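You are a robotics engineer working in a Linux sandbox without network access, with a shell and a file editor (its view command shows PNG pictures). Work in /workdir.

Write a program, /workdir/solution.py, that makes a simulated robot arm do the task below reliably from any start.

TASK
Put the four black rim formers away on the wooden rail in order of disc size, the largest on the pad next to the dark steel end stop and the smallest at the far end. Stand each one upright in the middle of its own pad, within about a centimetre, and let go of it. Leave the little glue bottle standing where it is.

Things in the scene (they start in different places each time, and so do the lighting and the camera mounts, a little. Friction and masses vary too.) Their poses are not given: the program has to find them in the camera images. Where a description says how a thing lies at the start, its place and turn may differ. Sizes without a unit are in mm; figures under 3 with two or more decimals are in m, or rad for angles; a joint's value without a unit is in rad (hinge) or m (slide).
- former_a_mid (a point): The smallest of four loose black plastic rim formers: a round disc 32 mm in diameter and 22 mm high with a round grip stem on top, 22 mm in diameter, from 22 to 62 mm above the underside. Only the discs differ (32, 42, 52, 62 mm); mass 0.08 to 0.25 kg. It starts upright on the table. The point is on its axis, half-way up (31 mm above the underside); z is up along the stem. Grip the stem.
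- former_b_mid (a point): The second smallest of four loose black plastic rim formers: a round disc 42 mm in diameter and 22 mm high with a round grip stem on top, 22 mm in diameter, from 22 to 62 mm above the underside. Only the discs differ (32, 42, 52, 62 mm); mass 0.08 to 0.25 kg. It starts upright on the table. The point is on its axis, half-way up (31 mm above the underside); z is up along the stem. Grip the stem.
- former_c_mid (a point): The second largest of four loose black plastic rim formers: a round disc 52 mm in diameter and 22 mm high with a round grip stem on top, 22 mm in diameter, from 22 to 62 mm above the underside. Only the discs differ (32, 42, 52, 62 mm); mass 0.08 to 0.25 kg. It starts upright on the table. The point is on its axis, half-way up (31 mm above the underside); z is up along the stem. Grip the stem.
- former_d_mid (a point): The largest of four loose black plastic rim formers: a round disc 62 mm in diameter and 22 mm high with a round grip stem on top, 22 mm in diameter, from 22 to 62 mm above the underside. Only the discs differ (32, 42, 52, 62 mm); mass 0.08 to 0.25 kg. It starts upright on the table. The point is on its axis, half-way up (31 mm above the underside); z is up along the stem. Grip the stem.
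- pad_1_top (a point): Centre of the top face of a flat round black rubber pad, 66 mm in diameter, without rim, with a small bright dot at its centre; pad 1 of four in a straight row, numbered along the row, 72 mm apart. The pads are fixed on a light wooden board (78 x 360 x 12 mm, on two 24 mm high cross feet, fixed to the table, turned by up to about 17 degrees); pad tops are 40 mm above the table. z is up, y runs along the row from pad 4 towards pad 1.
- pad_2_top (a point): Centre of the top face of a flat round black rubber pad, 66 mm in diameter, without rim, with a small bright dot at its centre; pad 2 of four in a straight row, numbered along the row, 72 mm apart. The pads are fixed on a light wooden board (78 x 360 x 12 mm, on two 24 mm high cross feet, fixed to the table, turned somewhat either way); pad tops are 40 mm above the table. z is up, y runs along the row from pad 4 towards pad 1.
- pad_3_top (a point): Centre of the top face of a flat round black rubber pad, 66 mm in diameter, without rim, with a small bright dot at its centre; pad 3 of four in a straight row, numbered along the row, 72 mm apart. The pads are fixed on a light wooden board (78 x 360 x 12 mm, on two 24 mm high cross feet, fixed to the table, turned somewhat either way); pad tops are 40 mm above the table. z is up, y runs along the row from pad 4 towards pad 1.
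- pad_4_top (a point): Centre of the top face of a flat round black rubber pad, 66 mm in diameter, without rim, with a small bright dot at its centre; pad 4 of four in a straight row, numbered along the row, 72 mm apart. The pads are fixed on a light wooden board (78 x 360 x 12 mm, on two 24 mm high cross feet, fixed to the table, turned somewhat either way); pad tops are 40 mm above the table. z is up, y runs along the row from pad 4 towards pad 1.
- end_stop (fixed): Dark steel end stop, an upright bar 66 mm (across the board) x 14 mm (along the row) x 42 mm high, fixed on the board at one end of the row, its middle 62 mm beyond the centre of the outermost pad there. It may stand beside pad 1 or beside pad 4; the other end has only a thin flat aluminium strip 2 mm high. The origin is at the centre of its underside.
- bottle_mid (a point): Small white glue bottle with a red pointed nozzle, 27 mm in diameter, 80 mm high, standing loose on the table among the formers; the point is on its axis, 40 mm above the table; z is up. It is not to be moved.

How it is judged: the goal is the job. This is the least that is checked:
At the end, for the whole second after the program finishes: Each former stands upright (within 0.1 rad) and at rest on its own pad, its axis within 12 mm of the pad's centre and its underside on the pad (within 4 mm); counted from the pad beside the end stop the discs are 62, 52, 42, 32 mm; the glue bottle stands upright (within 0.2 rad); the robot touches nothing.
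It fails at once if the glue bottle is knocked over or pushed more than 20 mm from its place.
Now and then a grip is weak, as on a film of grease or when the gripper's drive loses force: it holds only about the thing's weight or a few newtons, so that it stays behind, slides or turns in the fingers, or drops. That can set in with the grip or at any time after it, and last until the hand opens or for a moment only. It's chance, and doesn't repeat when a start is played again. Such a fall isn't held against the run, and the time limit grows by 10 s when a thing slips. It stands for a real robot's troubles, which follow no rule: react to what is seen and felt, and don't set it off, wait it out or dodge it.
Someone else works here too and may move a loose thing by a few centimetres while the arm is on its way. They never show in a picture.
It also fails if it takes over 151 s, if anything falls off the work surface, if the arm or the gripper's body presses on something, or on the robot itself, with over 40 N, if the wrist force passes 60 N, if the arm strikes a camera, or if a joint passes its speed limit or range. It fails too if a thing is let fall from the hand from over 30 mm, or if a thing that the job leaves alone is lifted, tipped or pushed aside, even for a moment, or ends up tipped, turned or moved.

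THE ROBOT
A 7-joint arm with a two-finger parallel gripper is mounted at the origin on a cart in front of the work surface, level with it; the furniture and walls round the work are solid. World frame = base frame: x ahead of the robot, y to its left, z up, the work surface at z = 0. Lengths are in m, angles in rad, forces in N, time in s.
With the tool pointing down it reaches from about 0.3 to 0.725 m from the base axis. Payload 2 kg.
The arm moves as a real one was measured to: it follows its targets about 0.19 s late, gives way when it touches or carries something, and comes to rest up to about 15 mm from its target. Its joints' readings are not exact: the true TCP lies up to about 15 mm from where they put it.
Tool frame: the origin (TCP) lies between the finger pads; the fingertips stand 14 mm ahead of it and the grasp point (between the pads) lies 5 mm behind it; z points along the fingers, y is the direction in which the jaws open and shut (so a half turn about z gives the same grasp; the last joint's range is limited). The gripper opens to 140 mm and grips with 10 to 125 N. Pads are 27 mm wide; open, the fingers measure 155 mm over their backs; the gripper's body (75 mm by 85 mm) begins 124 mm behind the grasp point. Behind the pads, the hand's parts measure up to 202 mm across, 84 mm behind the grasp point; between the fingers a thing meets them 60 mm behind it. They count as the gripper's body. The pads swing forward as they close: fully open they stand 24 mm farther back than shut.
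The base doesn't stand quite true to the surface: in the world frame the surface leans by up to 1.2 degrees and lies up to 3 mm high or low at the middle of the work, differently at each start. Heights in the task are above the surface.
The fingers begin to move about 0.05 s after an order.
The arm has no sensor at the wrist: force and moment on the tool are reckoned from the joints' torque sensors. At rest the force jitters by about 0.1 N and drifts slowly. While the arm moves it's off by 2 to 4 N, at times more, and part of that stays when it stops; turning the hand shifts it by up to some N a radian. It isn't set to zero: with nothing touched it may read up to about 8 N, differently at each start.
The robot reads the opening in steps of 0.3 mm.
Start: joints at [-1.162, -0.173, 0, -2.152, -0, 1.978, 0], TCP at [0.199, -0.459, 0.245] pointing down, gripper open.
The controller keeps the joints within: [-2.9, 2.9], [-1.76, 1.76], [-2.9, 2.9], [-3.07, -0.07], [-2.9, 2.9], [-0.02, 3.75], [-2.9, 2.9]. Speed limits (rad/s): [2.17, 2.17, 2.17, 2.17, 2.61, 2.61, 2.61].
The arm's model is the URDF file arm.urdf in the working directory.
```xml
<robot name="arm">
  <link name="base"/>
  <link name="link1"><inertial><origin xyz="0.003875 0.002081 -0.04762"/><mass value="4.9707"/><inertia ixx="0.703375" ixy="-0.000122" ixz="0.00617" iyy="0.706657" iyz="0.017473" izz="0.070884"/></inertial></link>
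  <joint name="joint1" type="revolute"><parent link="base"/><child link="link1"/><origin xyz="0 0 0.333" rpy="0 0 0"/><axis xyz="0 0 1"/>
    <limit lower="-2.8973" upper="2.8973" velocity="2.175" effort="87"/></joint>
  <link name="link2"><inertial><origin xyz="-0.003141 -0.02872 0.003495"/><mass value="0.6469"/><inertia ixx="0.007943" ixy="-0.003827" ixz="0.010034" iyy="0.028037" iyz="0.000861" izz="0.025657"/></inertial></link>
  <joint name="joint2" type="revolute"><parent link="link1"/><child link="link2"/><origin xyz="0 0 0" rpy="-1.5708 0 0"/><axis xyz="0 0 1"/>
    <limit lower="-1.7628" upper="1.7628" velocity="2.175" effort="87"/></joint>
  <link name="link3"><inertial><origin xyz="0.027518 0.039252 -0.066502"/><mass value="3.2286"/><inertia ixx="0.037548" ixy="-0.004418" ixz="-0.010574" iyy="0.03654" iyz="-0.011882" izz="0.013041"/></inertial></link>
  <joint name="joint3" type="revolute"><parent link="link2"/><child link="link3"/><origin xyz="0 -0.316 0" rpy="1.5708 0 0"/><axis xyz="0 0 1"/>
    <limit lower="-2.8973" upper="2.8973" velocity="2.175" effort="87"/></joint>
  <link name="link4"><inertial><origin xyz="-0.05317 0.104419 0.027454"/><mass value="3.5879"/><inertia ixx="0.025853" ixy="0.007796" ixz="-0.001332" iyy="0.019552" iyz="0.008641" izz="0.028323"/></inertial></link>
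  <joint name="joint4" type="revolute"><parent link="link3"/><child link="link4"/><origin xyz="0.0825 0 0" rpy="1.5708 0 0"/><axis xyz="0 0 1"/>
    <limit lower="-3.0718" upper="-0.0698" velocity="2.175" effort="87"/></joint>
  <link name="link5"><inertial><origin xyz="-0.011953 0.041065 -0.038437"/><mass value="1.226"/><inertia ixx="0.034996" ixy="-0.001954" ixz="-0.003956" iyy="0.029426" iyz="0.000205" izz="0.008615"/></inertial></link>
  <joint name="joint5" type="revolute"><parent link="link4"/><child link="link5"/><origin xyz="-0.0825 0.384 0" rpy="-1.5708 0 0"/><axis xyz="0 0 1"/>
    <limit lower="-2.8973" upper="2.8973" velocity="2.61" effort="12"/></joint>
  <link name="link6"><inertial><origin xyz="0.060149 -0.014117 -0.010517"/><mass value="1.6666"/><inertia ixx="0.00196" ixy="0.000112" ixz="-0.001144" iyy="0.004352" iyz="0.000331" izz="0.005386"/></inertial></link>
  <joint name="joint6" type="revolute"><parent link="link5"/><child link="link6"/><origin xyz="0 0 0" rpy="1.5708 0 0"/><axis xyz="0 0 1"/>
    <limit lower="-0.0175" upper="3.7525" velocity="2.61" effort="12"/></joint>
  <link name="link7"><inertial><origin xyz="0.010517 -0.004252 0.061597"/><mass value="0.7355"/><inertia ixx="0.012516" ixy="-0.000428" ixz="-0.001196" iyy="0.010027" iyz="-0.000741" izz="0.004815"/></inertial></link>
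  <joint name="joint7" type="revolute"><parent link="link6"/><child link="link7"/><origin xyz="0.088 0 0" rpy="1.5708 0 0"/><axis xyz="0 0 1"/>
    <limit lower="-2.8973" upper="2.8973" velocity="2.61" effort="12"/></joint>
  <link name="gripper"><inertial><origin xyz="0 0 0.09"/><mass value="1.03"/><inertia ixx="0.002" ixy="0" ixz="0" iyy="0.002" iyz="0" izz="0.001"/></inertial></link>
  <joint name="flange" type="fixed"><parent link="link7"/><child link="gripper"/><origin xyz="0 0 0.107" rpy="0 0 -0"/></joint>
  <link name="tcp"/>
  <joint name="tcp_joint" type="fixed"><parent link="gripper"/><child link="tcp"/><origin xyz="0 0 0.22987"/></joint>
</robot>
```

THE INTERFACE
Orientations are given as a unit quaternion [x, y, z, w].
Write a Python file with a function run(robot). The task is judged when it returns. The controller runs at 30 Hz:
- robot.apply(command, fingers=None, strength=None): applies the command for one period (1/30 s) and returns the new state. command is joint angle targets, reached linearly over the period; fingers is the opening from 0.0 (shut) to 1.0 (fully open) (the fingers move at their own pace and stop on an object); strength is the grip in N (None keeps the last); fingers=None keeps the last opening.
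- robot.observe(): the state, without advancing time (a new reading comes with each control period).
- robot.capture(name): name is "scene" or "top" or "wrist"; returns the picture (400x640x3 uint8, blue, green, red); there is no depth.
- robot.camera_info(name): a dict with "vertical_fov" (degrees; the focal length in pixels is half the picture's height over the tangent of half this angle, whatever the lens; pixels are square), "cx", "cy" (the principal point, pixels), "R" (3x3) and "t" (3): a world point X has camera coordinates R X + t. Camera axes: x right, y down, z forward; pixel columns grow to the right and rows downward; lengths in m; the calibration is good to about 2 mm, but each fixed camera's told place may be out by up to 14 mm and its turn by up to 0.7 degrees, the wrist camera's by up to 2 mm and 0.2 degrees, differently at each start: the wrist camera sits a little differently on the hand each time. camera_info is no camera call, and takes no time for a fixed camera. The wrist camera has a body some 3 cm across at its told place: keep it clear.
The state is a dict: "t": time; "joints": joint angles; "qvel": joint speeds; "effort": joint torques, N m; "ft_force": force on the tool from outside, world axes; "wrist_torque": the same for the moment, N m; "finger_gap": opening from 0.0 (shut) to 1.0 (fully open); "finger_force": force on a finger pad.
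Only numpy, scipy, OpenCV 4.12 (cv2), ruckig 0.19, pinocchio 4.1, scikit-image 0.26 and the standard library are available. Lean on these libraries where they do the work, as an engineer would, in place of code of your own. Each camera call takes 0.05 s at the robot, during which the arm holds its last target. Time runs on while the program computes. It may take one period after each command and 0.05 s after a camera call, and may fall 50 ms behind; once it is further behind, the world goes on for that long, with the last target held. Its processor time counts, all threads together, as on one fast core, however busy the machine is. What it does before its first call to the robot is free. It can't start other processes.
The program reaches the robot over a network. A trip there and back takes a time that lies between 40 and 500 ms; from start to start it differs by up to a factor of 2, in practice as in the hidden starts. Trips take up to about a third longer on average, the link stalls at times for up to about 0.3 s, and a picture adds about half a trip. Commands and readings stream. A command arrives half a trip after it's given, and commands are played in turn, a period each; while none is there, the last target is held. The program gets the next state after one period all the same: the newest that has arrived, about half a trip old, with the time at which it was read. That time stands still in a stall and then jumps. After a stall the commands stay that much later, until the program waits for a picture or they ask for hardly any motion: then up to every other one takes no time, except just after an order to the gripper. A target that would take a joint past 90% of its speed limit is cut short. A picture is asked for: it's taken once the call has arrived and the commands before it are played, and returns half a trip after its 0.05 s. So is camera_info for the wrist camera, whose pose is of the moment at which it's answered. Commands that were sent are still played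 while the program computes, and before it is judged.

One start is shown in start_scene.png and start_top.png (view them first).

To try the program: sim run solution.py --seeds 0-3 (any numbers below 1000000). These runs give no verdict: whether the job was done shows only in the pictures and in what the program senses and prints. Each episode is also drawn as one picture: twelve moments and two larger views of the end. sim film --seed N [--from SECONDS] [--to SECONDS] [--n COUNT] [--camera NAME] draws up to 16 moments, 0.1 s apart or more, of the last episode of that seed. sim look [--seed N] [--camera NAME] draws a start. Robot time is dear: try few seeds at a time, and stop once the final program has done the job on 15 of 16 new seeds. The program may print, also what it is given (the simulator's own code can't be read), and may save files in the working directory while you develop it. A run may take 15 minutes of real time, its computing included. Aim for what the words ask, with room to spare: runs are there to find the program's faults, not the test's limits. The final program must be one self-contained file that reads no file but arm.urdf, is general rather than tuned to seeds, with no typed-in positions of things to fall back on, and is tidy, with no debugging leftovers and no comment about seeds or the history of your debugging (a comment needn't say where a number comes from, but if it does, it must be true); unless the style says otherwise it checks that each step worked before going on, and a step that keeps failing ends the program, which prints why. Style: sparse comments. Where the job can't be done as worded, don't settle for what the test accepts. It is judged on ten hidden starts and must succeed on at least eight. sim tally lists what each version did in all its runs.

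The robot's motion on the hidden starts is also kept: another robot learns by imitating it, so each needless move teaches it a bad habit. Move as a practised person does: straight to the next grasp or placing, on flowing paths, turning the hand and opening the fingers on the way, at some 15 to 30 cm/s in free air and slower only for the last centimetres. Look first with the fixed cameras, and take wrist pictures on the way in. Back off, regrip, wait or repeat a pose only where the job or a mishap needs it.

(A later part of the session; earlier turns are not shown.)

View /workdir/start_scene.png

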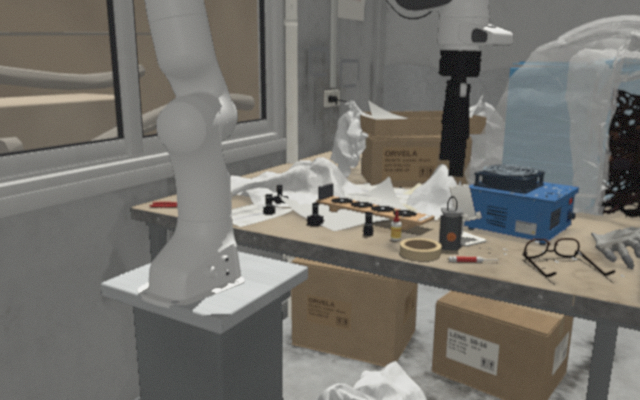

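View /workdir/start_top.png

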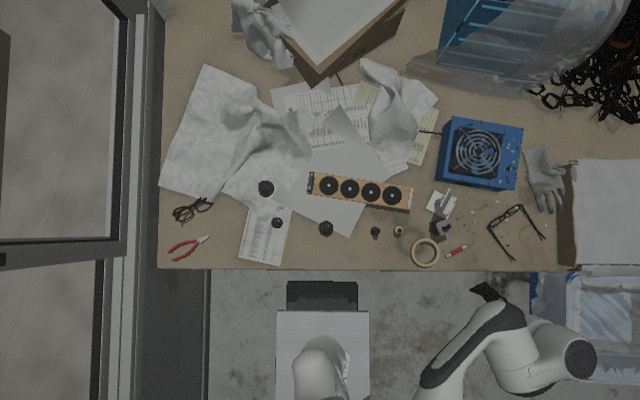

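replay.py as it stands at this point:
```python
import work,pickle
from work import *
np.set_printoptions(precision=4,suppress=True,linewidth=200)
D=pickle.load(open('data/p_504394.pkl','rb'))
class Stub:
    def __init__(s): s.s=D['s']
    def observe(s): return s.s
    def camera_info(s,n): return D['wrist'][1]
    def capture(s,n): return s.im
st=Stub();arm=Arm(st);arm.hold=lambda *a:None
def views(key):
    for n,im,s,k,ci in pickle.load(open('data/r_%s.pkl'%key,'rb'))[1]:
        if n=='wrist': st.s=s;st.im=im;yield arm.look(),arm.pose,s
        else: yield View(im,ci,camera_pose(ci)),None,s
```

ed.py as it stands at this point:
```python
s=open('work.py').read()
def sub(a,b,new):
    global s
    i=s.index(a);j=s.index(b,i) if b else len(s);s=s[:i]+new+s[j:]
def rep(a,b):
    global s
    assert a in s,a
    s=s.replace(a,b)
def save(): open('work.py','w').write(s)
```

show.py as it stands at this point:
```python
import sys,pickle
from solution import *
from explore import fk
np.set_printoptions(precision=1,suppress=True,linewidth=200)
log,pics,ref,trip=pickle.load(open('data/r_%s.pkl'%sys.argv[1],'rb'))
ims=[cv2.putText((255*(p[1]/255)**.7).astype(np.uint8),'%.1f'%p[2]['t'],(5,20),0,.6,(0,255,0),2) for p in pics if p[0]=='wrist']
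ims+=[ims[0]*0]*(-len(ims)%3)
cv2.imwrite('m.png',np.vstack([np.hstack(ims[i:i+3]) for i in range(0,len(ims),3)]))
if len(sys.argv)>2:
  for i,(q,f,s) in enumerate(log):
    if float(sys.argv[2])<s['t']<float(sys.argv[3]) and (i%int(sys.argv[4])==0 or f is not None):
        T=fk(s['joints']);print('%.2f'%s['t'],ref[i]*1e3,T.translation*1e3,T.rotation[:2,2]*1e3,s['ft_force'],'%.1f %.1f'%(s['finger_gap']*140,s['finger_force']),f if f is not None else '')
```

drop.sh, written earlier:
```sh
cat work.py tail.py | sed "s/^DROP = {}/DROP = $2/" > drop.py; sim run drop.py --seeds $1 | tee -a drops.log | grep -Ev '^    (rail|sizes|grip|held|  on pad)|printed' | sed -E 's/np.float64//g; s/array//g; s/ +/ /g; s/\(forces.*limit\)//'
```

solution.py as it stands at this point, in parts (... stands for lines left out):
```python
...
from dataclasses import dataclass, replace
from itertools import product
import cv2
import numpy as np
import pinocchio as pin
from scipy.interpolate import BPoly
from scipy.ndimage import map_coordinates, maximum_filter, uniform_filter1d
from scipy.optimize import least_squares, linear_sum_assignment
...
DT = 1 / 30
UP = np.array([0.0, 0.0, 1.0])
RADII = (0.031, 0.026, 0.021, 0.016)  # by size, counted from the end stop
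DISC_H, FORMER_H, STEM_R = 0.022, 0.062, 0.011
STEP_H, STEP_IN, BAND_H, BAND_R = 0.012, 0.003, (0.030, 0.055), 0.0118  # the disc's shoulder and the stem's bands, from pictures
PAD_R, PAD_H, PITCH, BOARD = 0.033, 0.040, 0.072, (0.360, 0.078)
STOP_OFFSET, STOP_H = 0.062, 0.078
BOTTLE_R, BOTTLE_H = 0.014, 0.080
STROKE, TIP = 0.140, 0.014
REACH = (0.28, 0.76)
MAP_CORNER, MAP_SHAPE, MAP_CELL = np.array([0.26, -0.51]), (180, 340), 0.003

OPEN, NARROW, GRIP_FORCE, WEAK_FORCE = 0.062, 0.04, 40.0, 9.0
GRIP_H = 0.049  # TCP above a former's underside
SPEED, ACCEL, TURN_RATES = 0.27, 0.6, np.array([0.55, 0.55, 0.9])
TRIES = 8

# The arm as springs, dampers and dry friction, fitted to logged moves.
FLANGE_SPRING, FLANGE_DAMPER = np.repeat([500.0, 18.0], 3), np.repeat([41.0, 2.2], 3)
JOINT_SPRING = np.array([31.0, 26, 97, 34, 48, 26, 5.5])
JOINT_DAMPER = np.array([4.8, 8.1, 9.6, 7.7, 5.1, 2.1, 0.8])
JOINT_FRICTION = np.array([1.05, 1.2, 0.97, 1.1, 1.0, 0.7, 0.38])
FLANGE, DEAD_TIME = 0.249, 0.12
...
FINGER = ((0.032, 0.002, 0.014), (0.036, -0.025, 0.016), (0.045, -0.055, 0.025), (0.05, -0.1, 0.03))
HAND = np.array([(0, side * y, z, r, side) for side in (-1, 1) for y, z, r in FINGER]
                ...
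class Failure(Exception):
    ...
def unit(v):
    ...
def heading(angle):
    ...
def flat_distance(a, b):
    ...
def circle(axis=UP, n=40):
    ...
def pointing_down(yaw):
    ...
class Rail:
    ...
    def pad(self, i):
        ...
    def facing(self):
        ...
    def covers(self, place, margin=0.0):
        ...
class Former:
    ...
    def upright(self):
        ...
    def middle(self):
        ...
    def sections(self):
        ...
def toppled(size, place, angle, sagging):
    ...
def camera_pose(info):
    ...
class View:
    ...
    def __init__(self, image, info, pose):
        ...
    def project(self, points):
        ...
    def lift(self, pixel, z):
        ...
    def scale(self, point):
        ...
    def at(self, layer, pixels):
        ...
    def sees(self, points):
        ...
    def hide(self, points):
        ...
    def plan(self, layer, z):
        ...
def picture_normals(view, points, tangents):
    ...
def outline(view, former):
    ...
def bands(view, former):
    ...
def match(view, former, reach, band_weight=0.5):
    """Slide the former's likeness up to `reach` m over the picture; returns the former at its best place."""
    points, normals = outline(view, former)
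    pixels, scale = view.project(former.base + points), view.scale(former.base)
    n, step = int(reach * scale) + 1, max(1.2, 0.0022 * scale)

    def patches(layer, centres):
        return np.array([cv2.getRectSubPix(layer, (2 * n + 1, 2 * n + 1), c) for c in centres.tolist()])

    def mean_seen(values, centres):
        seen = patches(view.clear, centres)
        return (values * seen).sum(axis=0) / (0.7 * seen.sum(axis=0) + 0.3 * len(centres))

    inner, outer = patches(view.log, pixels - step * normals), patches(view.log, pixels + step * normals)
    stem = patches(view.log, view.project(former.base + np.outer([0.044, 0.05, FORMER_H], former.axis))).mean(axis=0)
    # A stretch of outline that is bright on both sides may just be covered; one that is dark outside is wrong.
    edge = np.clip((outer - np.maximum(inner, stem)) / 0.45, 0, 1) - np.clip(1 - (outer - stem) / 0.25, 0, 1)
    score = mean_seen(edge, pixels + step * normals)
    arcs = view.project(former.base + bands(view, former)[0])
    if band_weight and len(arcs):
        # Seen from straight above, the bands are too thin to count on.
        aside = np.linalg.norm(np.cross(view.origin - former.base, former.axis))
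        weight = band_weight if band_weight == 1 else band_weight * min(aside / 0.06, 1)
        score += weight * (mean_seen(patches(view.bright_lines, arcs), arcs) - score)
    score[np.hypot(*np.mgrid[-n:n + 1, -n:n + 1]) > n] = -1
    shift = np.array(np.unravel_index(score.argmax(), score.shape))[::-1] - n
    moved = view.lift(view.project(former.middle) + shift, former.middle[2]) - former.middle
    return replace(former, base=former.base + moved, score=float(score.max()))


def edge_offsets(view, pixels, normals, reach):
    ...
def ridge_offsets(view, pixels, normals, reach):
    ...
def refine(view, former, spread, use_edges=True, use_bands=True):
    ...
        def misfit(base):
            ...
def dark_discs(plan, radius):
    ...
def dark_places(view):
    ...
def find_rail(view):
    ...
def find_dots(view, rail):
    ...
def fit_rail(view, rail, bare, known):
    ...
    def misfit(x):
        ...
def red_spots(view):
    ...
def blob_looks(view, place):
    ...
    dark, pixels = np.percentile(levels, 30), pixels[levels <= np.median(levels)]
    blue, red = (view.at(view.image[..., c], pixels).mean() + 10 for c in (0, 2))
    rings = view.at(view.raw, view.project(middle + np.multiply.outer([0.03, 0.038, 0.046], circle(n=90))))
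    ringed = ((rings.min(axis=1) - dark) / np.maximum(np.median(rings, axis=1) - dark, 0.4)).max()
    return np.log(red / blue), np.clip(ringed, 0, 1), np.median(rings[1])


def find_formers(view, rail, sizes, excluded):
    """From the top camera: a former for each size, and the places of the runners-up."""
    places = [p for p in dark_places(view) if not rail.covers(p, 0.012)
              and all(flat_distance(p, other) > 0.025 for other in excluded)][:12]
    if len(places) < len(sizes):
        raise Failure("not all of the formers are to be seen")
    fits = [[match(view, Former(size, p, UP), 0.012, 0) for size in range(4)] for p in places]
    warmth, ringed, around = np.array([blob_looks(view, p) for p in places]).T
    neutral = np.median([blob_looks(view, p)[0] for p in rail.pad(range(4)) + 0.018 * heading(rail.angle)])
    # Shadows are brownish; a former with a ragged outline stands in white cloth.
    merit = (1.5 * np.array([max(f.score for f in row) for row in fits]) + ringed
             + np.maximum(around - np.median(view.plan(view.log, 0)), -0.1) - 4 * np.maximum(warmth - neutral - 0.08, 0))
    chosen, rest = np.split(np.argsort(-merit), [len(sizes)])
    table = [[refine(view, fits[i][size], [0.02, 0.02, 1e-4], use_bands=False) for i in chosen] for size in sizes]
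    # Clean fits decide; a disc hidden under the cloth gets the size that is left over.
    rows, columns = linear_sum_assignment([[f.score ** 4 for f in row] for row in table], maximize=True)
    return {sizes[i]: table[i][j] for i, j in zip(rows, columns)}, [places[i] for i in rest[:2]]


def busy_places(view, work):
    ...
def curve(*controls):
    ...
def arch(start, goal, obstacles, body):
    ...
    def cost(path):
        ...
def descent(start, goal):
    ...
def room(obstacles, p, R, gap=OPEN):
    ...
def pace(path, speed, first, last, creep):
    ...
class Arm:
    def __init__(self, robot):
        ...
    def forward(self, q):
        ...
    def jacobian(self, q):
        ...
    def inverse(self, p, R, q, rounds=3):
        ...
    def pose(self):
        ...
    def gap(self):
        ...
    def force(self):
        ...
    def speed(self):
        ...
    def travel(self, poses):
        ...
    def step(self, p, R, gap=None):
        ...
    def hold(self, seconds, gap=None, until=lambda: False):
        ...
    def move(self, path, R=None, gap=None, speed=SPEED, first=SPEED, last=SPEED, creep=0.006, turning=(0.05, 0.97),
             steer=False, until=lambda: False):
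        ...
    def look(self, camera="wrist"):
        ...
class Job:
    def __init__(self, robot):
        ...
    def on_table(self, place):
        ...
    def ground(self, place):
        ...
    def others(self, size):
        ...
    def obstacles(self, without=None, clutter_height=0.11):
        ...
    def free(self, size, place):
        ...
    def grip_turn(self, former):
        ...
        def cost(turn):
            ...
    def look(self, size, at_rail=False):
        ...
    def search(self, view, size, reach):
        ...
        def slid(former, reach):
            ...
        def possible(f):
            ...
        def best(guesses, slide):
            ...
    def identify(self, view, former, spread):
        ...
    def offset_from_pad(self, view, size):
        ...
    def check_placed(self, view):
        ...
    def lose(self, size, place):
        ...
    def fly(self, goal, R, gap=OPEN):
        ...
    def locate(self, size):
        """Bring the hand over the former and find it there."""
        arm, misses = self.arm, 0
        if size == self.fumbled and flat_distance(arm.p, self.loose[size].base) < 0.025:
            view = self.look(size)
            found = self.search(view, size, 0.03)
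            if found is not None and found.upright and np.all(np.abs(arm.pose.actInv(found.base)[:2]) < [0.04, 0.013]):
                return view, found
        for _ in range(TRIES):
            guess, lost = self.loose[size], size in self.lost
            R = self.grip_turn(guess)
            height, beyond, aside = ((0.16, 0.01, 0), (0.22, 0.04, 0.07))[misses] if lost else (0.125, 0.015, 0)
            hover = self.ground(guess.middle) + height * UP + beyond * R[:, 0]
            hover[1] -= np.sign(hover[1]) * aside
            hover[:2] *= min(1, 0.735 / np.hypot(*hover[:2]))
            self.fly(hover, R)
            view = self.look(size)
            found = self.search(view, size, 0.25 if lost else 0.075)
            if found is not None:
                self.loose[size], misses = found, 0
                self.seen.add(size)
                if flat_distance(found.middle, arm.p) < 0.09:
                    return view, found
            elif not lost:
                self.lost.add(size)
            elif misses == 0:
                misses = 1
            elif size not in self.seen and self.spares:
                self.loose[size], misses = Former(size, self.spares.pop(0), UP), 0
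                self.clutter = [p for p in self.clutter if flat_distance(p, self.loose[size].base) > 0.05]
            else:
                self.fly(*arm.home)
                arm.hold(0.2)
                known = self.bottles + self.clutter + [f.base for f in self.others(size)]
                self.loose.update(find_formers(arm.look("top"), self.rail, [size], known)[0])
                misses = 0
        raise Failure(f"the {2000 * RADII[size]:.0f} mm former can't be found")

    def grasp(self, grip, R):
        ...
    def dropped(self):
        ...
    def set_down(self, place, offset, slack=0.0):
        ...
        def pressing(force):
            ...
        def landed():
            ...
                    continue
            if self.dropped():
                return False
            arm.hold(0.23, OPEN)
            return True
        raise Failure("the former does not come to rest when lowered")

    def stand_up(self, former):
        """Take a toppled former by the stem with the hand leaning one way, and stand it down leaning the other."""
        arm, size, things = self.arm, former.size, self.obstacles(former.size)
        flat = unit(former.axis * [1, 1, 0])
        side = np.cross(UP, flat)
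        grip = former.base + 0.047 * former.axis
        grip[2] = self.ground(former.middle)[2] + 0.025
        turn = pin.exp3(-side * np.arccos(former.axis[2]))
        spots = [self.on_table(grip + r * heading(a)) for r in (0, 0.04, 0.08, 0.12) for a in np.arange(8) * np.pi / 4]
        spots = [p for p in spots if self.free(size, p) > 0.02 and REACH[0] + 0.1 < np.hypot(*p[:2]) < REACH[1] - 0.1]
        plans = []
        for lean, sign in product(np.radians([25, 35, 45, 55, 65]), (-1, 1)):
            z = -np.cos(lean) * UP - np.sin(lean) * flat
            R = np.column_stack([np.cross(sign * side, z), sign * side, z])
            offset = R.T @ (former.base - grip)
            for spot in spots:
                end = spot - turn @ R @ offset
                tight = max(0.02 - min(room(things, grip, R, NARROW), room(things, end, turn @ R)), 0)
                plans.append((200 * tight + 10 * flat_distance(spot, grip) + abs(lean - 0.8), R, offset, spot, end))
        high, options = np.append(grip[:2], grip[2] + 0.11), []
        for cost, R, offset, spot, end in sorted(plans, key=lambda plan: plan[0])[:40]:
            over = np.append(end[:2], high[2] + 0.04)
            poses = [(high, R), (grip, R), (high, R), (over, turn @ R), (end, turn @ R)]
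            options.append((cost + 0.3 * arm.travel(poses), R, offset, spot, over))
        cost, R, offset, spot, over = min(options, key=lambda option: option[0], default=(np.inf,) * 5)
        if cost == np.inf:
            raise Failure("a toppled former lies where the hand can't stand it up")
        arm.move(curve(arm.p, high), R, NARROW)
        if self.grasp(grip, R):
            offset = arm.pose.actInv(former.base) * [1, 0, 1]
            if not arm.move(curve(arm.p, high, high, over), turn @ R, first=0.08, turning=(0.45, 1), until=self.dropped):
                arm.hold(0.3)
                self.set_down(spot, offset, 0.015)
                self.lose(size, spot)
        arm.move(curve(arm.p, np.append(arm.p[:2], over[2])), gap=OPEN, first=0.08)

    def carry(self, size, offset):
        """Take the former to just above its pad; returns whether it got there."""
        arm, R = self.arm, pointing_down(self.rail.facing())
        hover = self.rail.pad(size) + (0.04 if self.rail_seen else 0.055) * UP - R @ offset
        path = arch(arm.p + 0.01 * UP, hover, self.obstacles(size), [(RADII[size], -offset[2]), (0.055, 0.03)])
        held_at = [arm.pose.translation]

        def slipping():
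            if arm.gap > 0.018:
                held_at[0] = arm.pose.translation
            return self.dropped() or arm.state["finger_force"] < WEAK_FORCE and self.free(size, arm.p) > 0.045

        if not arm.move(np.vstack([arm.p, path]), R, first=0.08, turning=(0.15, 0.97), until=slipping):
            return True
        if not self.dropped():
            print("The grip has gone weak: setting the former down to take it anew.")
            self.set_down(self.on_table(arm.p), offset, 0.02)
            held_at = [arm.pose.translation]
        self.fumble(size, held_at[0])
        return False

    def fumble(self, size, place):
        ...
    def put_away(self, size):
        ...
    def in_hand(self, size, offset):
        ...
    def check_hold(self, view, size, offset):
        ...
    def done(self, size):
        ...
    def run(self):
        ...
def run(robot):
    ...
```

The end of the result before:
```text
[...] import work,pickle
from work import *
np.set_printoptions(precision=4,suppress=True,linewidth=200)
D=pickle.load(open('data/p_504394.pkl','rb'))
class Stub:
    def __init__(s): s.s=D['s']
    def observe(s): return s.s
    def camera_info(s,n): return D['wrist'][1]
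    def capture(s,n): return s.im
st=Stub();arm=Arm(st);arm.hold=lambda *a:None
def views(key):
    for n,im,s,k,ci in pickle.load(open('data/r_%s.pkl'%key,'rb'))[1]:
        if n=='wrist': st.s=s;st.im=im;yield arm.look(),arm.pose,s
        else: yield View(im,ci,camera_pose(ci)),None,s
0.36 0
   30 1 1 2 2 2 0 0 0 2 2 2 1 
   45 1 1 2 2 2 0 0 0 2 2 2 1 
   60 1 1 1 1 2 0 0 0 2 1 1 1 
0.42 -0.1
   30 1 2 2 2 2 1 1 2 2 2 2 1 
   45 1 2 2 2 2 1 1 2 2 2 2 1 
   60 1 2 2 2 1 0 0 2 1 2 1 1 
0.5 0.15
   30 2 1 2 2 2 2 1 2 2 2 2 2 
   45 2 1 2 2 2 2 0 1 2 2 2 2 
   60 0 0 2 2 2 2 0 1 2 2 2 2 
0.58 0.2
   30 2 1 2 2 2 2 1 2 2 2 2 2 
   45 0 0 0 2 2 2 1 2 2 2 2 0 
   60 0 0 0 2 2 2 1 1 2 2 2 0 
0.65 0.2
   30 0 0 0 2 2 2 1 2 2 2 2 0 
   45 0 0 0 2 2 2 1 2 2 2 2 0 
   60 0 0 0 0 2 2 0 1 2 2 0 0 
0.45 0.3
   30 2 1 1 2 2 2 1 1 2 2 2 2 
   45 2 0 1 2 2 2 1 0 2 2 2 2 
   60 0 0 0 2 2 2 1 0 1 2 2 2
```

```bash
cd /workdir && cat > t12.py <<'E'
from replay import *
from collections import Counter
j=Job.__new__(Job);j.arm=arm;j.rail=Rail(np.array([.6,-.05,.04]),1.8);j.bottles=[np.array([.45,.2,0])];j.clutter=[];j.levels=[];j.placed={0};j.work=np.array([[.4,.2,0],[.42,-.2,0],[.45,0,0],[.6,0,0]])
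self=j
for pl in ((.42,-.1),(.5,.1),(.55,-.28)):
    arm.p,arm.R=np.array([*pl,.16]),pointing_down(.2);arm.q=np.array([0,0,0,-2.2,0,2.2,0.])
    arm.q=arm.inverse(arm.p,arm.R,arm.q,30)
    for a in range(0,360,30):
        former=toppled(1,np.array([*pl,0]),np.radians(a),True);j.loose={1:former};C=Counter()
        things=self.obstacles(former.size)
        flat = unit(former.axis * [1, 1, 0])
        side = np.cross(UP, flat)
        grip = np.append((former.base + 0.047 * former.axis)[:2], self.ground(former.middle)[2] + 0.025)
        high, spots, plans = grip + 0.11 * UP, self.free_spots(former.size, grip, 0.025)[:25], []
        for lean, sign in product(np.radians([30, 45, 60]), (-1, 1)):
            z = -np.cos(lean) * UP - np.sin(lean) * flat
            R = np.column_stack([np.cross(sign * side, z), sign * side, z])
            if room(things, grip, R, NARROW) < 0.004: C['room']+=1;continue
            if arm.travel([(high, R), (grip, R)]) == np.inf: C['reach']+=1;continue
            for swing in np.radians([0, -50, 50, -100, 100]):
                turned = pin.exp3(swing * UP) @ pin.exp3(-side * np.pi / 2) @ R
                ends = [p - turned @ R.T @ (former.base - grip) for p in spots]
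                end = next((p for p in ends if room(things, p, turned) > 0.02), None)
                if end is None: C['noend']+=1;continue
                C['ok' if arm.travel([(high, R), (end + 0.12 * UP, turned), (end, turned)])<np.inf else 'endreach']+=1
        print(pl,a,dict(C))
E
python t12.py; python - <<'E'
import pickle,numpy as np
from work import *
import glob
for f in glob.glob('/workdir/data/r_[0-9]*.pkl'):
    log,pics,ref,trip=pickle.load(open(f,'rb'))
    n,im,s,k,ci=pics[0]; v=View(im,ci,camera_pose(ci)); r=find_rail(v); F,_=find_formers(v,r,[0,1,2,3],red_spots(v))
    print(f[-12:],r.centre.round(2),round(r.angle,2),[tuple(x.base[:2].round(2).tolist()) for x in F.values()])
E
```

```text
(0.42, -0.1) 0 {'endreach': 3, 'ok': 7, 'reach': 1, 'room': 3}
(0.42, -0.1) 30 {'ok': 12, 'endreach': 3, 'reach': 2, 'room': 1}
(0.42, -0.1) 60 {'ok': 10, 'endreach': 9, 'noend': 1, 'reach': 1, 'room': 1}
(0.42, -0.1) 90 {'endreach': 12, 'ok': 18}
(0.42, -0.1) 120 {'endreach': 14, 'noend': 1, 'ok': 10, 'reach': 1}
(0.42, -0.1) 150 {'reach': 6}
(0.42, -0.1) 180 {'reach': 6}
(0.42, -0.1) 210 {'endreach': 14, 'ok': 6, 'reach': 2}
(0.42, -0.1) 240 {'endreach': 16, 'ok': 14}
(0.42, -0.1) 270 {'ok': 14, 'endreach': 10, 'noend': 1, 'reach': 1}
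(0.42, -0.1) 300 {'ok': 12, 'endreach': 3, 'reach': 3}
(0.42, -0.1) 330 {'endreach': 3, 'ok': 6, 'noend': 1, 'reach': 2, 'room': 2}
(0.5, 0.1) 0 {'room': 6}
(0.5, 0.1) 30 {'room': 6}
(0.5, 0.1) 60 {'room': 6}
(0.5, 0.1) 90 {'room': 6}
(0.5, 0.1) 120 {'ok': 5, 'endreach': 5, 'room': 4}
(0.5, 0.1) 150 {'room': 6}
(0.5, 0.1) 180 {'endreach': 13, 'ok': 7, 'reach': 2}
(0.5, 0.1) 210 {'endreach': 11, 'ok': 9, 'reach': 2}
(0.5, 0.1) 240 {'endreach': 12, 'ok': 18}
(0.5, 0.1) 270 {'room': 6}
(0.5, 0.1) 300 {'room': 6}
(0.5, 0.1) 330 {'room': 6}
(0.55, -0.28) 0 {'room': 6}
(0.55, -0.28) 30 {'room': 6}
(0.55, -0.28) 60 {'room': 6}
(0.55, -0.28) 90 {'room': 6}
(0.55, -0.28) 120 {'endreach': 11, 'ok': 18, 'noend': 1}
(0.55, -0.28) 150 {'reach': 5, 'endreach': 2, 'ok': 3}
(0.55, -0.28) 180 {'reach': 3, 'endreach': 4, 'ok': 11}
(0.55, -0.28) 210 {'noend': 1, 'endreach': 11, 'ok': 18}
(0.55, -0.28) 240 {'ok': 16, 'endreach': 14}
(0.55, -0.28) 270 {'ok': 10, 'endreach': 10, 'reach': 2}
(0.55, -0.28) 300 {'reach': 6}
(0.55, -0.28) 330 {'reach': 6}
Traceback (most recent call last):
  File "<stdin>", line 5, in <module>
ValueError: not enough values to unpack (expected 4, got 2)
```

```bash
cd /workdir && cat > e.py <<'E'
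from ed import *
sub('    def plan_stand_up(self, former):','    def stand_up(self, former):','''    def over_stem(self, former):
        return np.append((former.base + 0.047 * former.axis)[:2], self.ground(former.middle)[2] + 0.023)

    def leaning_grips(self, former, margin):
        """The turns of the hand, leaning over a toppled former's stem, that have room and are within reach."""
        things, grip, flat = self.obstacles(former.size), self.over_stem(former), unit(former.axis * [1, 1, 0])
        for lean, side in product(np.radians([45, 30, 60]), np.cross([UP, -UP], flat)):
            z = -np.cos(lean) * UP - np.sin(lean) * flat
            R = np.column_stack([np.cross(side, z), side, z])
            if room(things, grip, R, NARROW) > margin and self.arm.travel([(grip + 0.11 * UP, R), (grip, R)]) < np.inf:
                yield R

    def plan_stand_up(self, former):
        """The hand's turn on a toppled former's stem, and its turn and place for standing it down; or None."""
        things, grip, plans = self.obstacles(former.size), self.over_stem(former), []
        spots, raising = self.free_spots(former.size, grip, 0.025)[:25], unit(np.cross(former.axis, UP)) * np.pi / 2
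        for R, swing in product(self.leaning_grips(former, 0.004), np.radians([0, -50, 50, -100, 100])):
            turned = pin.exp3(swing * UP) @ pin.exp3(raising) @ R
            ends = [p - turned @ R.T @ (former.base - grip) for p in spots]
            end = next((p for p in ends if room(things, p, turned) > 0.02), None)
            if end is not None:
                travel = self.arm.travel([(grip + 0.11 * UP, R), (end + 0.12 * UP, turned), (end, turned)])
                plans.append((travel + 100 * max(0.015 - room(things, grip, R, NARROW), 0), R, turned, end))
        cost, *plan = min(plans, key=lambda plan: plan[0], default=[np.inf])
        return plan if cost < np.inf else None

''')
rep('''        grip, R, turned, end = plan
''','''        grip, (R, turned, end) = self.over_stem(former), plan
''')
sub('    def bring_out(self, former):','    def carry(self','''    def bring_out(self, former):
        """Take a toppled former from straight above and lay it where, and the way round, it can be stood up."""
        arm, things = self.arm, self.obstacles(former.size)
        place, angle = self.ground(former.middle), np.arctan2(*former.axis[1::-1])
        holds = [(self.over_stem(former), turn, NARROW, STEM_WIDTHS) for turn in (0, np.pi)]
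        holds += [(place + 0.023 * UP, turn, 0.095, (0.055, 0.075)) for turn in (-np.pi / 2, np.pi / 2)]
        plans = []
        for spot in self.free_spots(former.size, place, 0.045):
            for lie in np.arctan2(*spot[1::-1]) + np.array([-2.0, -1.3, 1.3, 2.0]):
                if next(self.leaning_grips(toppled(former.size, spot, lie, True), 0.025), None) is None:
                    continue
                for grip, turn, gap, widths in holds:
                    R, turned = pointing_down(angle + turn), pointing_down(lie + turn)
                    end, space = spot + turned @ R.T @ (grip - place), room(things, grip, R, gap)
                    travel = arm.travel([(grip + 0.11 * UP, R), (end + 0.11 * UP, turned)])
                    if travel < np.inf and space > -0.012:
                        plans.append((travel + 200 * max(0.012 - space, 0), grip, R, gap, widths, turned, end))
            if plans:
                break
        else:
            raise Failure("a toppled former lies where the hand can't get at it")
        _, grip, R, gap, widths, turned, end = min(plans, key=lambda plan: plan[0])
        high, over = grip + 0.11 * UP, end + 0.04 * UP
        arm.move(curve(arm.p, high), R, gap)
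        if self.grasp(grip, R, widths):
            if not arm.move(curve(arm.p, high, high, high, over + 0.11 * UP, over + 0.07 * UP, over), turned,
                            first=0.08, turning=(0.3, 0.8), until=self.dropped):
                arm.hold(0.3)
                self.set_down(end - 0.023 * UP, 0.023 * UP, 0.005, gap)
            self.lose(former.size, arm.p)
        arm.move(curve(arm.p, np.append(arm.p[:2], high[2])), first=0.08)

''')
rep('def grasp(self, grip, R, widths=(0.017, 0.026)):','def grasp(self, grip, R, widths=STEM_WIDTHS):')
rep('GRIP_H = 0.049','STEM_WIDTHS = (0.017, 0.026)\nGRIP_H = 0.049')
save()
E
python e.py; cat > t10.py <<'E'
from replay import *
import time
j=Job.__new__(Job);j.arm=arm;j.rail=Rail(np.array([.6,-.05,.04]),1.8);j.bottles=[np.array([.45,.2,0])];j.clutter=[];j.levels=[];j.placed={0};j.work=np.array([[.4,.2,0],[.42,-.2,0],[.45,0,0],[.6,0,0]])
arm.move=lambda *a,**k:None
G=[]
j.grasp=lambda g,R,w=None:G.append(w)
for pl in ((.42,-.1),(.5,.1),(.36,0),(.55,-.28),(.525,-.05),(.69,0)):
    arm.p,arm.R=np.array([*pl,.16]),pointing_down(.2);arm.q=np.array([0,0,0,-2.2,0,2.2,0.])
    arm.q=arm.inverse(arm.p,arm.R,arm.q,30);o=[];t=time.time()
    for a in range(0,360,30):
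        f=toppled(1,np.array([*pl,0]),np.radians(a),True);j.loose={1:f}
        try: j.stand_up(f); o.append({None:'up',STEM_WIDTHS:'stem'}.get(G[-1],'ends'))
        except Failure: o.append('X')
    print(pl,o,(time.time()-t)/12)
E
python t10.py
```

```text
(0.42, -0.1) ['up', 'up', 'up', 'up', 'up', 'stem', 'stem', 'up', 'up', 'up', 'up', 'up'] 0.5384239753087362
(0.5, 0.1) ['stem', 'ends', 'ends', 'ends', 'up', 'stem', 'up', 'up', 'up', 'ends', 'ends', 'X'] 0.4774814049402873
(0.36, 0) ['up', 'up', 'up', 'up', 'up', 'stem', 'stem', 'stem', 'up', 'up', 'up', 'up'] 0.4437008698781331
(0.55, -0.28) ['stem', 'stem', 'stem', 'ends', 'up', 'up', 'up', 'up', 'up', 'up', 'ends', 'stem'] 0.3905775348345439
(0.525, -0.05) ['stem', 'stem', 'X', 'ends', 'up', 'up', 'up', 'up', 'up', 'ends', 'ends', 'stem'] 0.8123908241589864
(0.69, 0) ['X', 'X', 'X', 'X', 'X', 'X', 'X', 'X', 'X', 'X', 'X', 'X'] 0.1279665231704712
```

```bash
cd /workdir && cat > e.py <<'E'
from ed import *
rep('np.arange(0, 0.21, 0.03)','np.arange(0, 0.31, 0.03)')
rep('''            if not arm.move(curve(arm.p, high, high, high, over + 0.11 * UP, over + 0.07 * UP, over), turned,
                            first=0.08, turning=(0.3, 0.8), until=self.dropped):''','''            path = np.vstack([arm.p, arch(grip + 0.04 * UP, end + 0.04 * UP, things, [(0.06, -0.025)])])
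            if not arm.move(path, turned, first=0.08, turning=(0.3, 0.95), until=self.dropped):''')
rep("high, over = grip + 0.11 * UP, end + 0.04 * UP","high = grip + 0.11 * UP")
rep('''            if not arm.move(curve(arm.p, high - 0.04 * UP), first=0.08, until=self.dropped):
                if not arm.move(curve(arm.p, high, end + 0.12 * UP), turned, until=self.dropped):
                    arm.hold(0.3)
                    self.set_down(end + turned @ offset, offset, 0.02)
                self.lose(former.size, arm.pose.act(offset))
''','''            path = arch(high, end + 0.1 * UP, self.obstacles(former.size), [(0.05, -0.05)])
            if not arm.move(np.vstack([arm.p, path]), turned, first=0.08, turning=(0.3, 0.97), until=self.dropped):
                arm.hold(0.3)
                self.set_down(end + turned @ offset, offset, 0.02)
            self.lose(former.size, arm.pose.act(offset))
''')
save()
E
python e.py; python t10.py;  bash drop.sh 40 '{1:0.4,3:0.4}'
```

```text
(0.42, -0.1) ['up', 'up', 'up', 'up', 'up', 'stem', 'stem', 'up', 'up', 'up', 'up', 'up'] 0.5594925483067831
(0.5, 0.1) ['stem', 'ends', 'ends', 'ends', 'up', 'stem', 'up', 'up', 'up', 'ends', 'ends', 'X'] 0.7616192301114401
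(0.36, 0) ['up', 'up', 'up', 'up', 'up', 'stem', 'stem', 'stem', 'up', 'up', 'up', 'up'] 0.557415763537089
(0.55, -0.28) ['stem', 'stem', 'stem', 'ends', 'up', 'up', 'up', 'up', 'up', 'up', 'ends', 'stem'] 0.5025923252105713
(0.525, -0.05) ['stem', 'stem', 'X', 'ends', 'up', 'up', 'up', 'up', 'up', 'ends', 'ends', 'stem'] 1.094693124294281
(0.69, 0) ['stem', 'stem', 'ends', 'up', 'up', 'stem', 'up', 'stem', 'stem', 'up', 'ends', 'stem'] 0.40852461258570355
seed 40: ran (53.89 s, 3.59 s of it while the program computed)
 peaks : {'wrist_N': 6.21, 'joint_speed': 0.36}
 found 4.5 0 [ 0.4481 0.1603 -0. ] (([0.4807, 0.1693, 0. ]), 0.91, False, (1.0))
 down True [0.0995 3.0421 1.662 ] [-0.0051 0.0007 -3.6751] [ 0.3916 -2.064 0. ] [-0.4879 -1.0888 5.7592]
 found 14.6 1 [ 0.5244 0.2814 -0. ] (([0.5566, 0.2976, 0.0004]), 0.73, True, (1.0))
 INJECT 1 17.4917 [0.5733 0.2297 0.1507]
 The former has slipped out of the hand.
 lying Former(size=1, base=([0.6258, 0.172 , 0.0321]), axis=([ 0.2265, 0.9085, -0.3511]), score=0.4321681261062622, buried=False) Former(size=1, base=([0.6249, 0.2247, 0.0001]), axis=([0., 0., 1.]), score=0.4398518204689026, buried=True)
 found 19.9 1 [0.5729 0.2356 0.0002] None
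 lying Former(size=1, base=([0.634 , 0.1732, 0.0321]), axis=([ 0.0979, 0.9312, -0.3511]), score=0.3954140245914459, buried=False) Former(size=1, base=([0.6417, 0.2087, 0.0001]), axis=([0., 0., 1.]), score=0.5298619270324707, buried=False)
 found 22.1 1 [0.5729 0.2356 0.0002] None
 lying Former(size=1, base=([ 0.5162, -0.1887, 0.0315]), axis=([ 0.8799, 0.3202, -0.3511]), score=0.4494324326515198, buried=False) Former(size=1, base=([ 0.4502, -0.4022, -0.0006]), axis=([0., 0., 1.]), score=0.15907686948776245, buried=False)
 found 29.5 1 [ 0.5305 -0.1769 -0. ] None
 lying Former(size=1, base=([ 0.4497, -0.3864, 0.0314]), axis=([-0.1626, -0.9221, -0.3511]), score=0.3715651035308838, buried=False) Former(size=1, base=([ 0.47 , -0.4278, -0.0006]), axis=([0., 0., 1.]), score=0.22847065329551697, buried=True)
 found 31.7 1 [ 0.5305 -0.1769 -0. ] None
 lying Former(size=1, base=([ 0.5123, -0.1859, 0.0315]), axis=([ 0.9159, 0.1947, -0.3511]), score=0.4406704902648926, buried=False) Former(size=1, base=([ 0.4461, -0.4039, -0.0006]), axis=([0., 0., 1.]), score=0.16824710369110107, buried=False)
 found 38.3 1 [ 0.5303 -0.1765 -0. ] None
 lying Former(size=1, base=([ 0.4489, -0.3855, 0.0314]), axis=([-0.0979, -0.9312, -0.3511]), score=0.3435899317264557, buried=False) Former(size=1, base=([ 0.4215, -0.4112, -0.0006]), axis=([0., 0., 1.]), score=0.21452194452285767, buried=True)
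 found 40.3 1 [ 0.5303 -0.1765 -0. ] None
 lying Former(size=1, base=([ 0.4481, -0.3857, 0.0314]), axis=([-0.0979, -0.9312, -0.3511]), score=0.3520732522010803, buried=False) Former(size=1, base=([ 0.424 , -0.4087, -0.0006]), axis=([0., 0., 1.]), score=0.19753050804138184, buried=True)
 found 46.8 1 [ 0.5303 -0.1765 -0. ] None
 lying Former(size=1, base=([ 0.4503, -0.387 , 0.0314]), axis=([-0.1626, -0.9221, -0.3511]), score=0.35581883788108826, buried=False) Former(size=1, base=([ 0.4457, -0.403 , -0.0006]), axis=([0., 0., 1.]), score=0.20435687899589539, buried=False)
 found 48.8 1 [ 0.5303 -0.1765 -0. ] None
 Stopped: the 52 mm former can't be found
 yaws [-0.2 -0.2 -0.6 -0.2 -0.2 -1.2 0. -0.1 -1.2 -0.1 -0.1 -1.2 -0.1 -0.1 -1.2] clearance {'hand': (0.0324, 10.7583), 'former': (0.0223, 9.85)} end 51.9417
 key 268503 trip 0.0917
seed 40 drawn, picture: /workdir/pics/film_23_40.png
1 run
```

```bash
cd /workdir && python show.py 268503; python -c "
import cv2;m=cv2.imread('m.png');cv2.imwrite('m.png',m[400:800])"
```

View /workdir/m.png

View /workdir/pics/film_23_40.png

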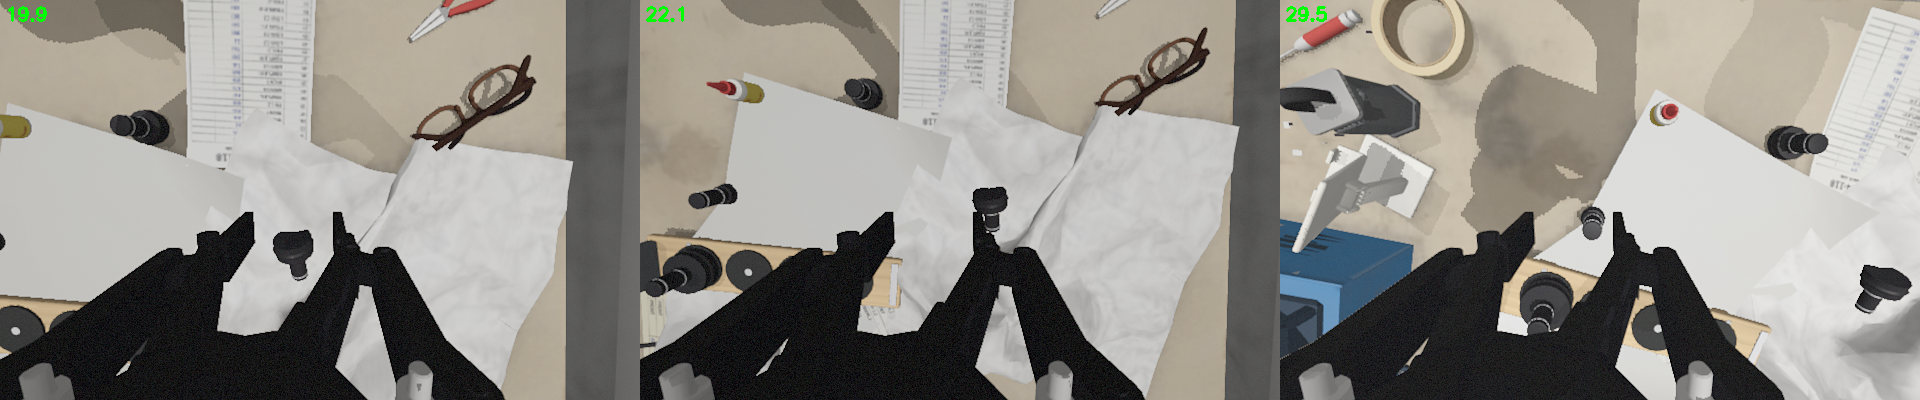

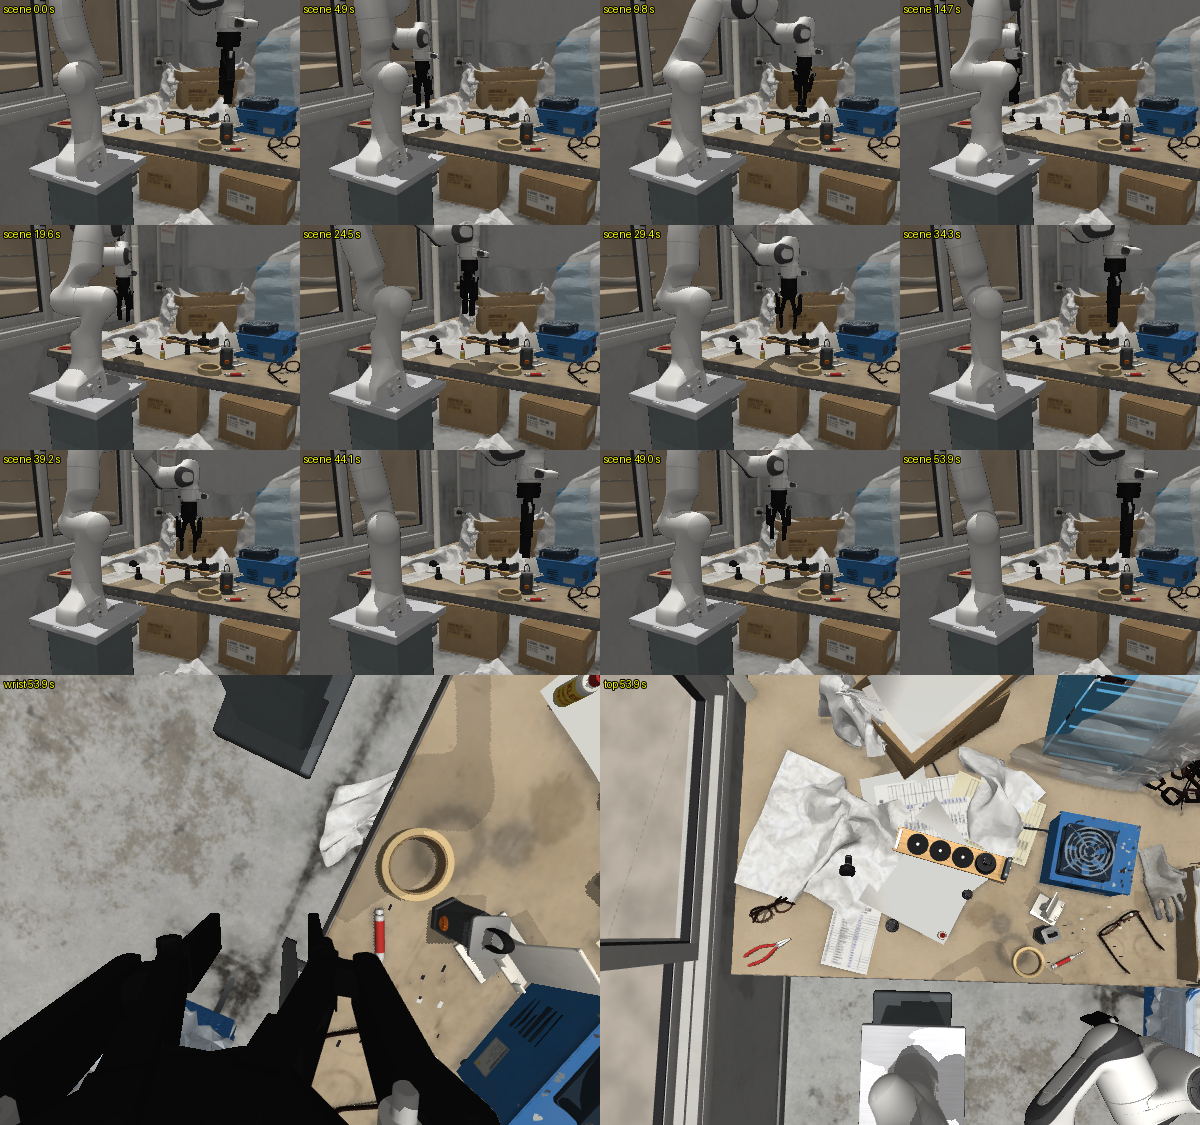

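```bash
cd /workdir && cp data/r_268503.pkl data/r_drop2.pkl; cat > t13.py <<'E'
from replay import *
V=list(views('drop2'))
top=V[0][0];rail=find_rail(top);print(rail);F,_=find_formers(top,rail,[0,1,2,3],red_spots(top));print([f.base for f in F.values()])
for k in (4,5):
    v=V[k][0];print(V[k][2]['t'],np.array(dark_places(v)))
    for p in dark_places(v)[:8]+[np.array([.63,.24,0])]:
        if flat_distance(p,np.array([.6,.23,0]))<.1:
            r=[match(v,toppled(1,p,a,True),.03) for a in np.radians(np.arange(0,360,20))];print(p,np.round([x.score for x in r],2),max(r,key=lambda f:f.score))
E
python t13.py
```

```text
Rail(centre=array([ 0.662, -0.114,  0.04 ]), angle=np.float64(1.3308135546456763), slope=0.0)
[array([ 0.4481,  0.1603, -0.    ]), array([ 0.5244,  0.2814, -0.    ]), array([0.439 , 0.0602, 0.    ]), array([ 0.5399, -0.1692,  0.    ])]
19.8917 [[ 0.473  0.075  0.   ]
 [ 0.629  0.219  0.   ]
 [ 0.545  0.408  0.   ]
 [ 0.518  0.435  0.   ]
 [ 0.443 -0.078  0.   ]
 [ 0.503  0.495  0.   ]
 [ 0.368  0.126  0.   ]
 [ 0.575 -0.141  0.   ]]
[0.629 0.219 0.   ] [0.27 0.25 0.23 0.29 0.43 0.28 0.31 0.25 0.19 0.21 0.29 0.25 0.23 0.36 0.27 0.26 0.21 0.22] Former(size=1, base=array([0.6287, 0.1726, 0.0321]), axis=array([ 0.1626,  0.9221, -0.3511]), score=0.4279083013534546, buried=False)
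[0.63 0.24 0.  ] [0.18 0.24 0.23 0.19 0.19 0.2  0.17 0.09 0.08 0.1  0.28 0.25 0.23 0.34 0.27 0.24 0.21 0.19] Former(size=1, base=array([0.6421, 0.2485, 0.0321]), axis=array([-0.1626, -0.9221, -0.3511]), score=0.341496080160141, buried=False)
22.075 [[ 0.641  0.213  0.   ]
 [ 0.566 -0.162  0.   ]
 [ 0.575 -0.201  0.   ]
 [ 0.632 -0.309  0.   ]
 [ 0.476  0.069  0.   ]
 [ 0.644 -0.24   0.   ]
 [ 0.545  0.402  0.   ]
 [ 0.506  0.492  0.   ]
 [ 0.518  0.435  0.   ]
 [ 0.521  0.471  0.   ]
 [ 0.443 -0.081  0.   ]
 [ 0.536  0.375  0.   ]
 [ 0.35  -0.066  0.   ]]
[0.641 0.213 0.   ] [0.37 0.22 0.27 0.34 0.38 0.35 0.27 0.29 0.34 0.37 0.33 0.23 0.28 0.36 0.35 0.34 0.27 0.33] Former(size=1, base=array([0.6309, 0.1722, 0.0321]), axis=array([ 0.1626,  0.9221, -0.3511]), score=0.3755946755409241, buried=False)
[0.63 0.24 0.  ] [0.24 0.2  0.24 0.2  0.14 0.15 0.27 0.05 0.05 0.09 0.17 0.22 0.25 0.35 0.35 0.32 0.23 0.19] Former(size=1, base=array([0.6292, 0.2427, 0.0321]), axis=array([ 0.1626, -0.9221, -0.3511]), score=0.35182368755340576, buried=False)
```

```bash
cd /workdir && cat > e.py <<'E'
from ed import *
rep('''    stem = patches(view.log, view.project(former.base + np.outer([0.044, 0.05, FORMER_H], former.axis))).mean(axis=0)
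''','''    highest = [0.044, 0.05, FORMER_H] if former.upright else [0.006, 0.012, 0.018]
    black = patches(view.log, view.project(former.base + np.outer(highest, former.axis))).mean(axis=0)
''')
rep("np.maximum(inner, stem)) / 0.45, 0, 1) - np.clip(1 - (outer - stem)","np.maximum(inner, black)) / 0.45, 0, 1) - np.clip(1 - (outer - black)")
rep("all(flat_distance(p, other) > 0.025 for other in excluded)","all(flat_distance(p, other) > margin for other in excluded)")
rep("def find_formers(view, rail, sizes, excluded):","def find_formers(view, rail, sizes, excluded, margin=0.025):")
rep('self.rail, [size], known)[0])','self.rail, [size], known, 0.045)[0])')
save()
E
python e.py; python t13.py; cat > t14.py <<'E'
from replay import *
V=list(views('drop2'))
for v,p,s in V:
    if p is None and s['t']>5:
        rail=find_rail(V[0][0]); print(s['t'],np.array(dark_places(v))[:6], find_formers(v,rail,[1],red_spots(v)+[np.array([.47,.07,0]),np.array([.555,-.16,0])],.045))
E
python t14.py
```

```text
Rail(centre=array([ 0.662, -0.114,  0.04 ]), angle=np.float64(1.3308135546456763), slope=0.0)
[array([ 0.4481,  0.1603, -0.    ]), array([ 0.5244,  0.2814, -0.    ]), array([0.439 , 0.0602, 0.    ]), array([ 0.5399, -0.1692,  0.    ])]
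19.8917 [[ 0.473  0.075  0.   ]
 [ 0.629  0.219  0.   ]
 [ 0.545  0.408  0.   ]
 [ 0.518  0.435  0.   ]
 [ 0.443 -0.078  0.   ]
 [ 0.503  0.495  0.   ]
 [ 0.368  0.126  0.   ]
 [ 0.575 -0.141  0.   ]]
[0.629 0.219 0.   ] [0.27 0.19 0.24 0.25 0.42 0.25 0.3  0.23 0.19 0.21 0.22 0.24 0.3  0.3  0.27 0.17 0.15 0.25] Former(size=1, base=array([0.6272, 0.1716, 0.0321]), axis=array([ 0.1626,  0.9221, -0.3511]), score=0.41505253314971924, buried=False)
[0.63 0.24 0.  ] [0.1  0.18 0.23 0.19 0.2  0.2  0.23 0.23 0.14 0.15 0.15 0.22 0.23 0.3  0.27 0.18 0.11 0.09] Former(size=1, base=array([0.6436, 0.2495, 0.0321]), axis=array([-0.1626, -0.9221, -0.3511]), score=0.29593712091445923, buried=False)
22.075 [[ 0.641  0.213  0.   ]
 [ 0.566 -0.162  0.   ]
 [ 0.575 -0.201  0.   ]
 [ 0.632 -0.309  0.   ]
 [ 0.476  0.069  0.   ]
 [ 0.644 -0.24   0.   ]
 [ 0.545  0.402  0.   ]
 [ 0.506  0.492  0.   ]
 [ 0.518  0.435  0.   ]
 [ 0.521  0.471  0.   ]
 [ 0.443 -0.081  0.   ]
 [ 0.536  0.375  0.   ]
 [ 0.35  -0.066  0.   ]]
[0.641 0.213 0.   ] [0.37 0.33 0.28 0.23 0.29 0.23 0.32 0.34 0.34 0.35 0.25 0.2  0.24 0.23 0.23 0.24 0.28 0.32] Former(size=1, base=array([0.6313, 0.207 , 0.0321]), axis=array([ 0.9363,  0.    , -0.3511]), score=0.37022876739501953, buried=False)
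[0.63 0.24 0.  ] [0.18 0.3  0.3  0.24 0.2  0.28 0.32 0.29 0.22 0.11 0.12 0.13 0.2  0.23 0.22 0.22 0.22 0.18] Former(size=1, base=array([0.6504, 0.1966, 0.0321]), axis=array([-0.4682,  0.8109, -0.3511]), score=0.3179917633533478, buried=False)
26.475 [[ 0.605  0.201  0.   ]
 [ 0.692 -0.012  0.   ]
 [ 0.674 -0.081  0.   ]
 [ 0.635 -0.222  0.   ]
 [ 0.656 -0.153  0.   ]
 [ 0.539 -0.168  0.   ]] ({1: Former(size=1, base=array([ 0.6072,  0.2041, -0.    ]), axis=array([0., 0., 1.]), score=np.float64(0.5051698751619014), buried=False)}, [array([0.509, 0.399, 0.   ]), array([0.47, 0.48, 0.  ])])
35.3417 [[ 0.605  0.201  0.   ]
 [ 0.692 -0.012  0.   ]
 [ 0.671 -0.081  0.   ]
 [ 0.635 -0.222  0.   ]
 [ 0.656 -0.153  0.   ]
 [ 0.539 -0.168  0.   ]] ({1: Former(size=1, base=array([ 0.6071,  0.2041, -0.    ]), axis=array([0., 0., 1.]), score=np.float64(0.5072171739636269), buried=False)}, [array([0.47, 0.48, 0.  ]), array([0.509, 0.402, 0.   ])])
43.8 [[ 0.605  0.201  0.   ]
 [ 0.692 -0.012  0.   ]
 [ 0.635 -0.222  0.   ]
 [ 0.674 -0.081  0.   ]
 [ 0.656 -0.153  0.   ]
 [ 0.539 -0.168  0.   ]] ({1: Former(size=1, base=array([ 0.6076,  0.204 , -0.    ]), axis=array([0., 0., 1.]), score=np.float64(0.4872661292131092), buried=False)}, [array([0.47, 0.48, 0.  ]), array([0.509, 0.402, 0.   ])])
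52.3333 [[ 0.605  0.201  0.   ]
 [ 0.692 -0.012  0.   ]
 [ 0.635 -0.222  0.   ]
 [ 0.671 -0.084  0.   ]
 [ 0.656 -0.153  0.   ]
 [ 0.539 -0.168  0.   ]] ({1: Former(size=1, base=array([ 0.6069,  0.2041, -0.    ]), axis=array([0., 0., 1.]), score=np.float64(0.5104155144251125), buried=False)}, [array([0.47, 0.48, 0.  ]), array([0.509, 0.402, 0.   ])])
```

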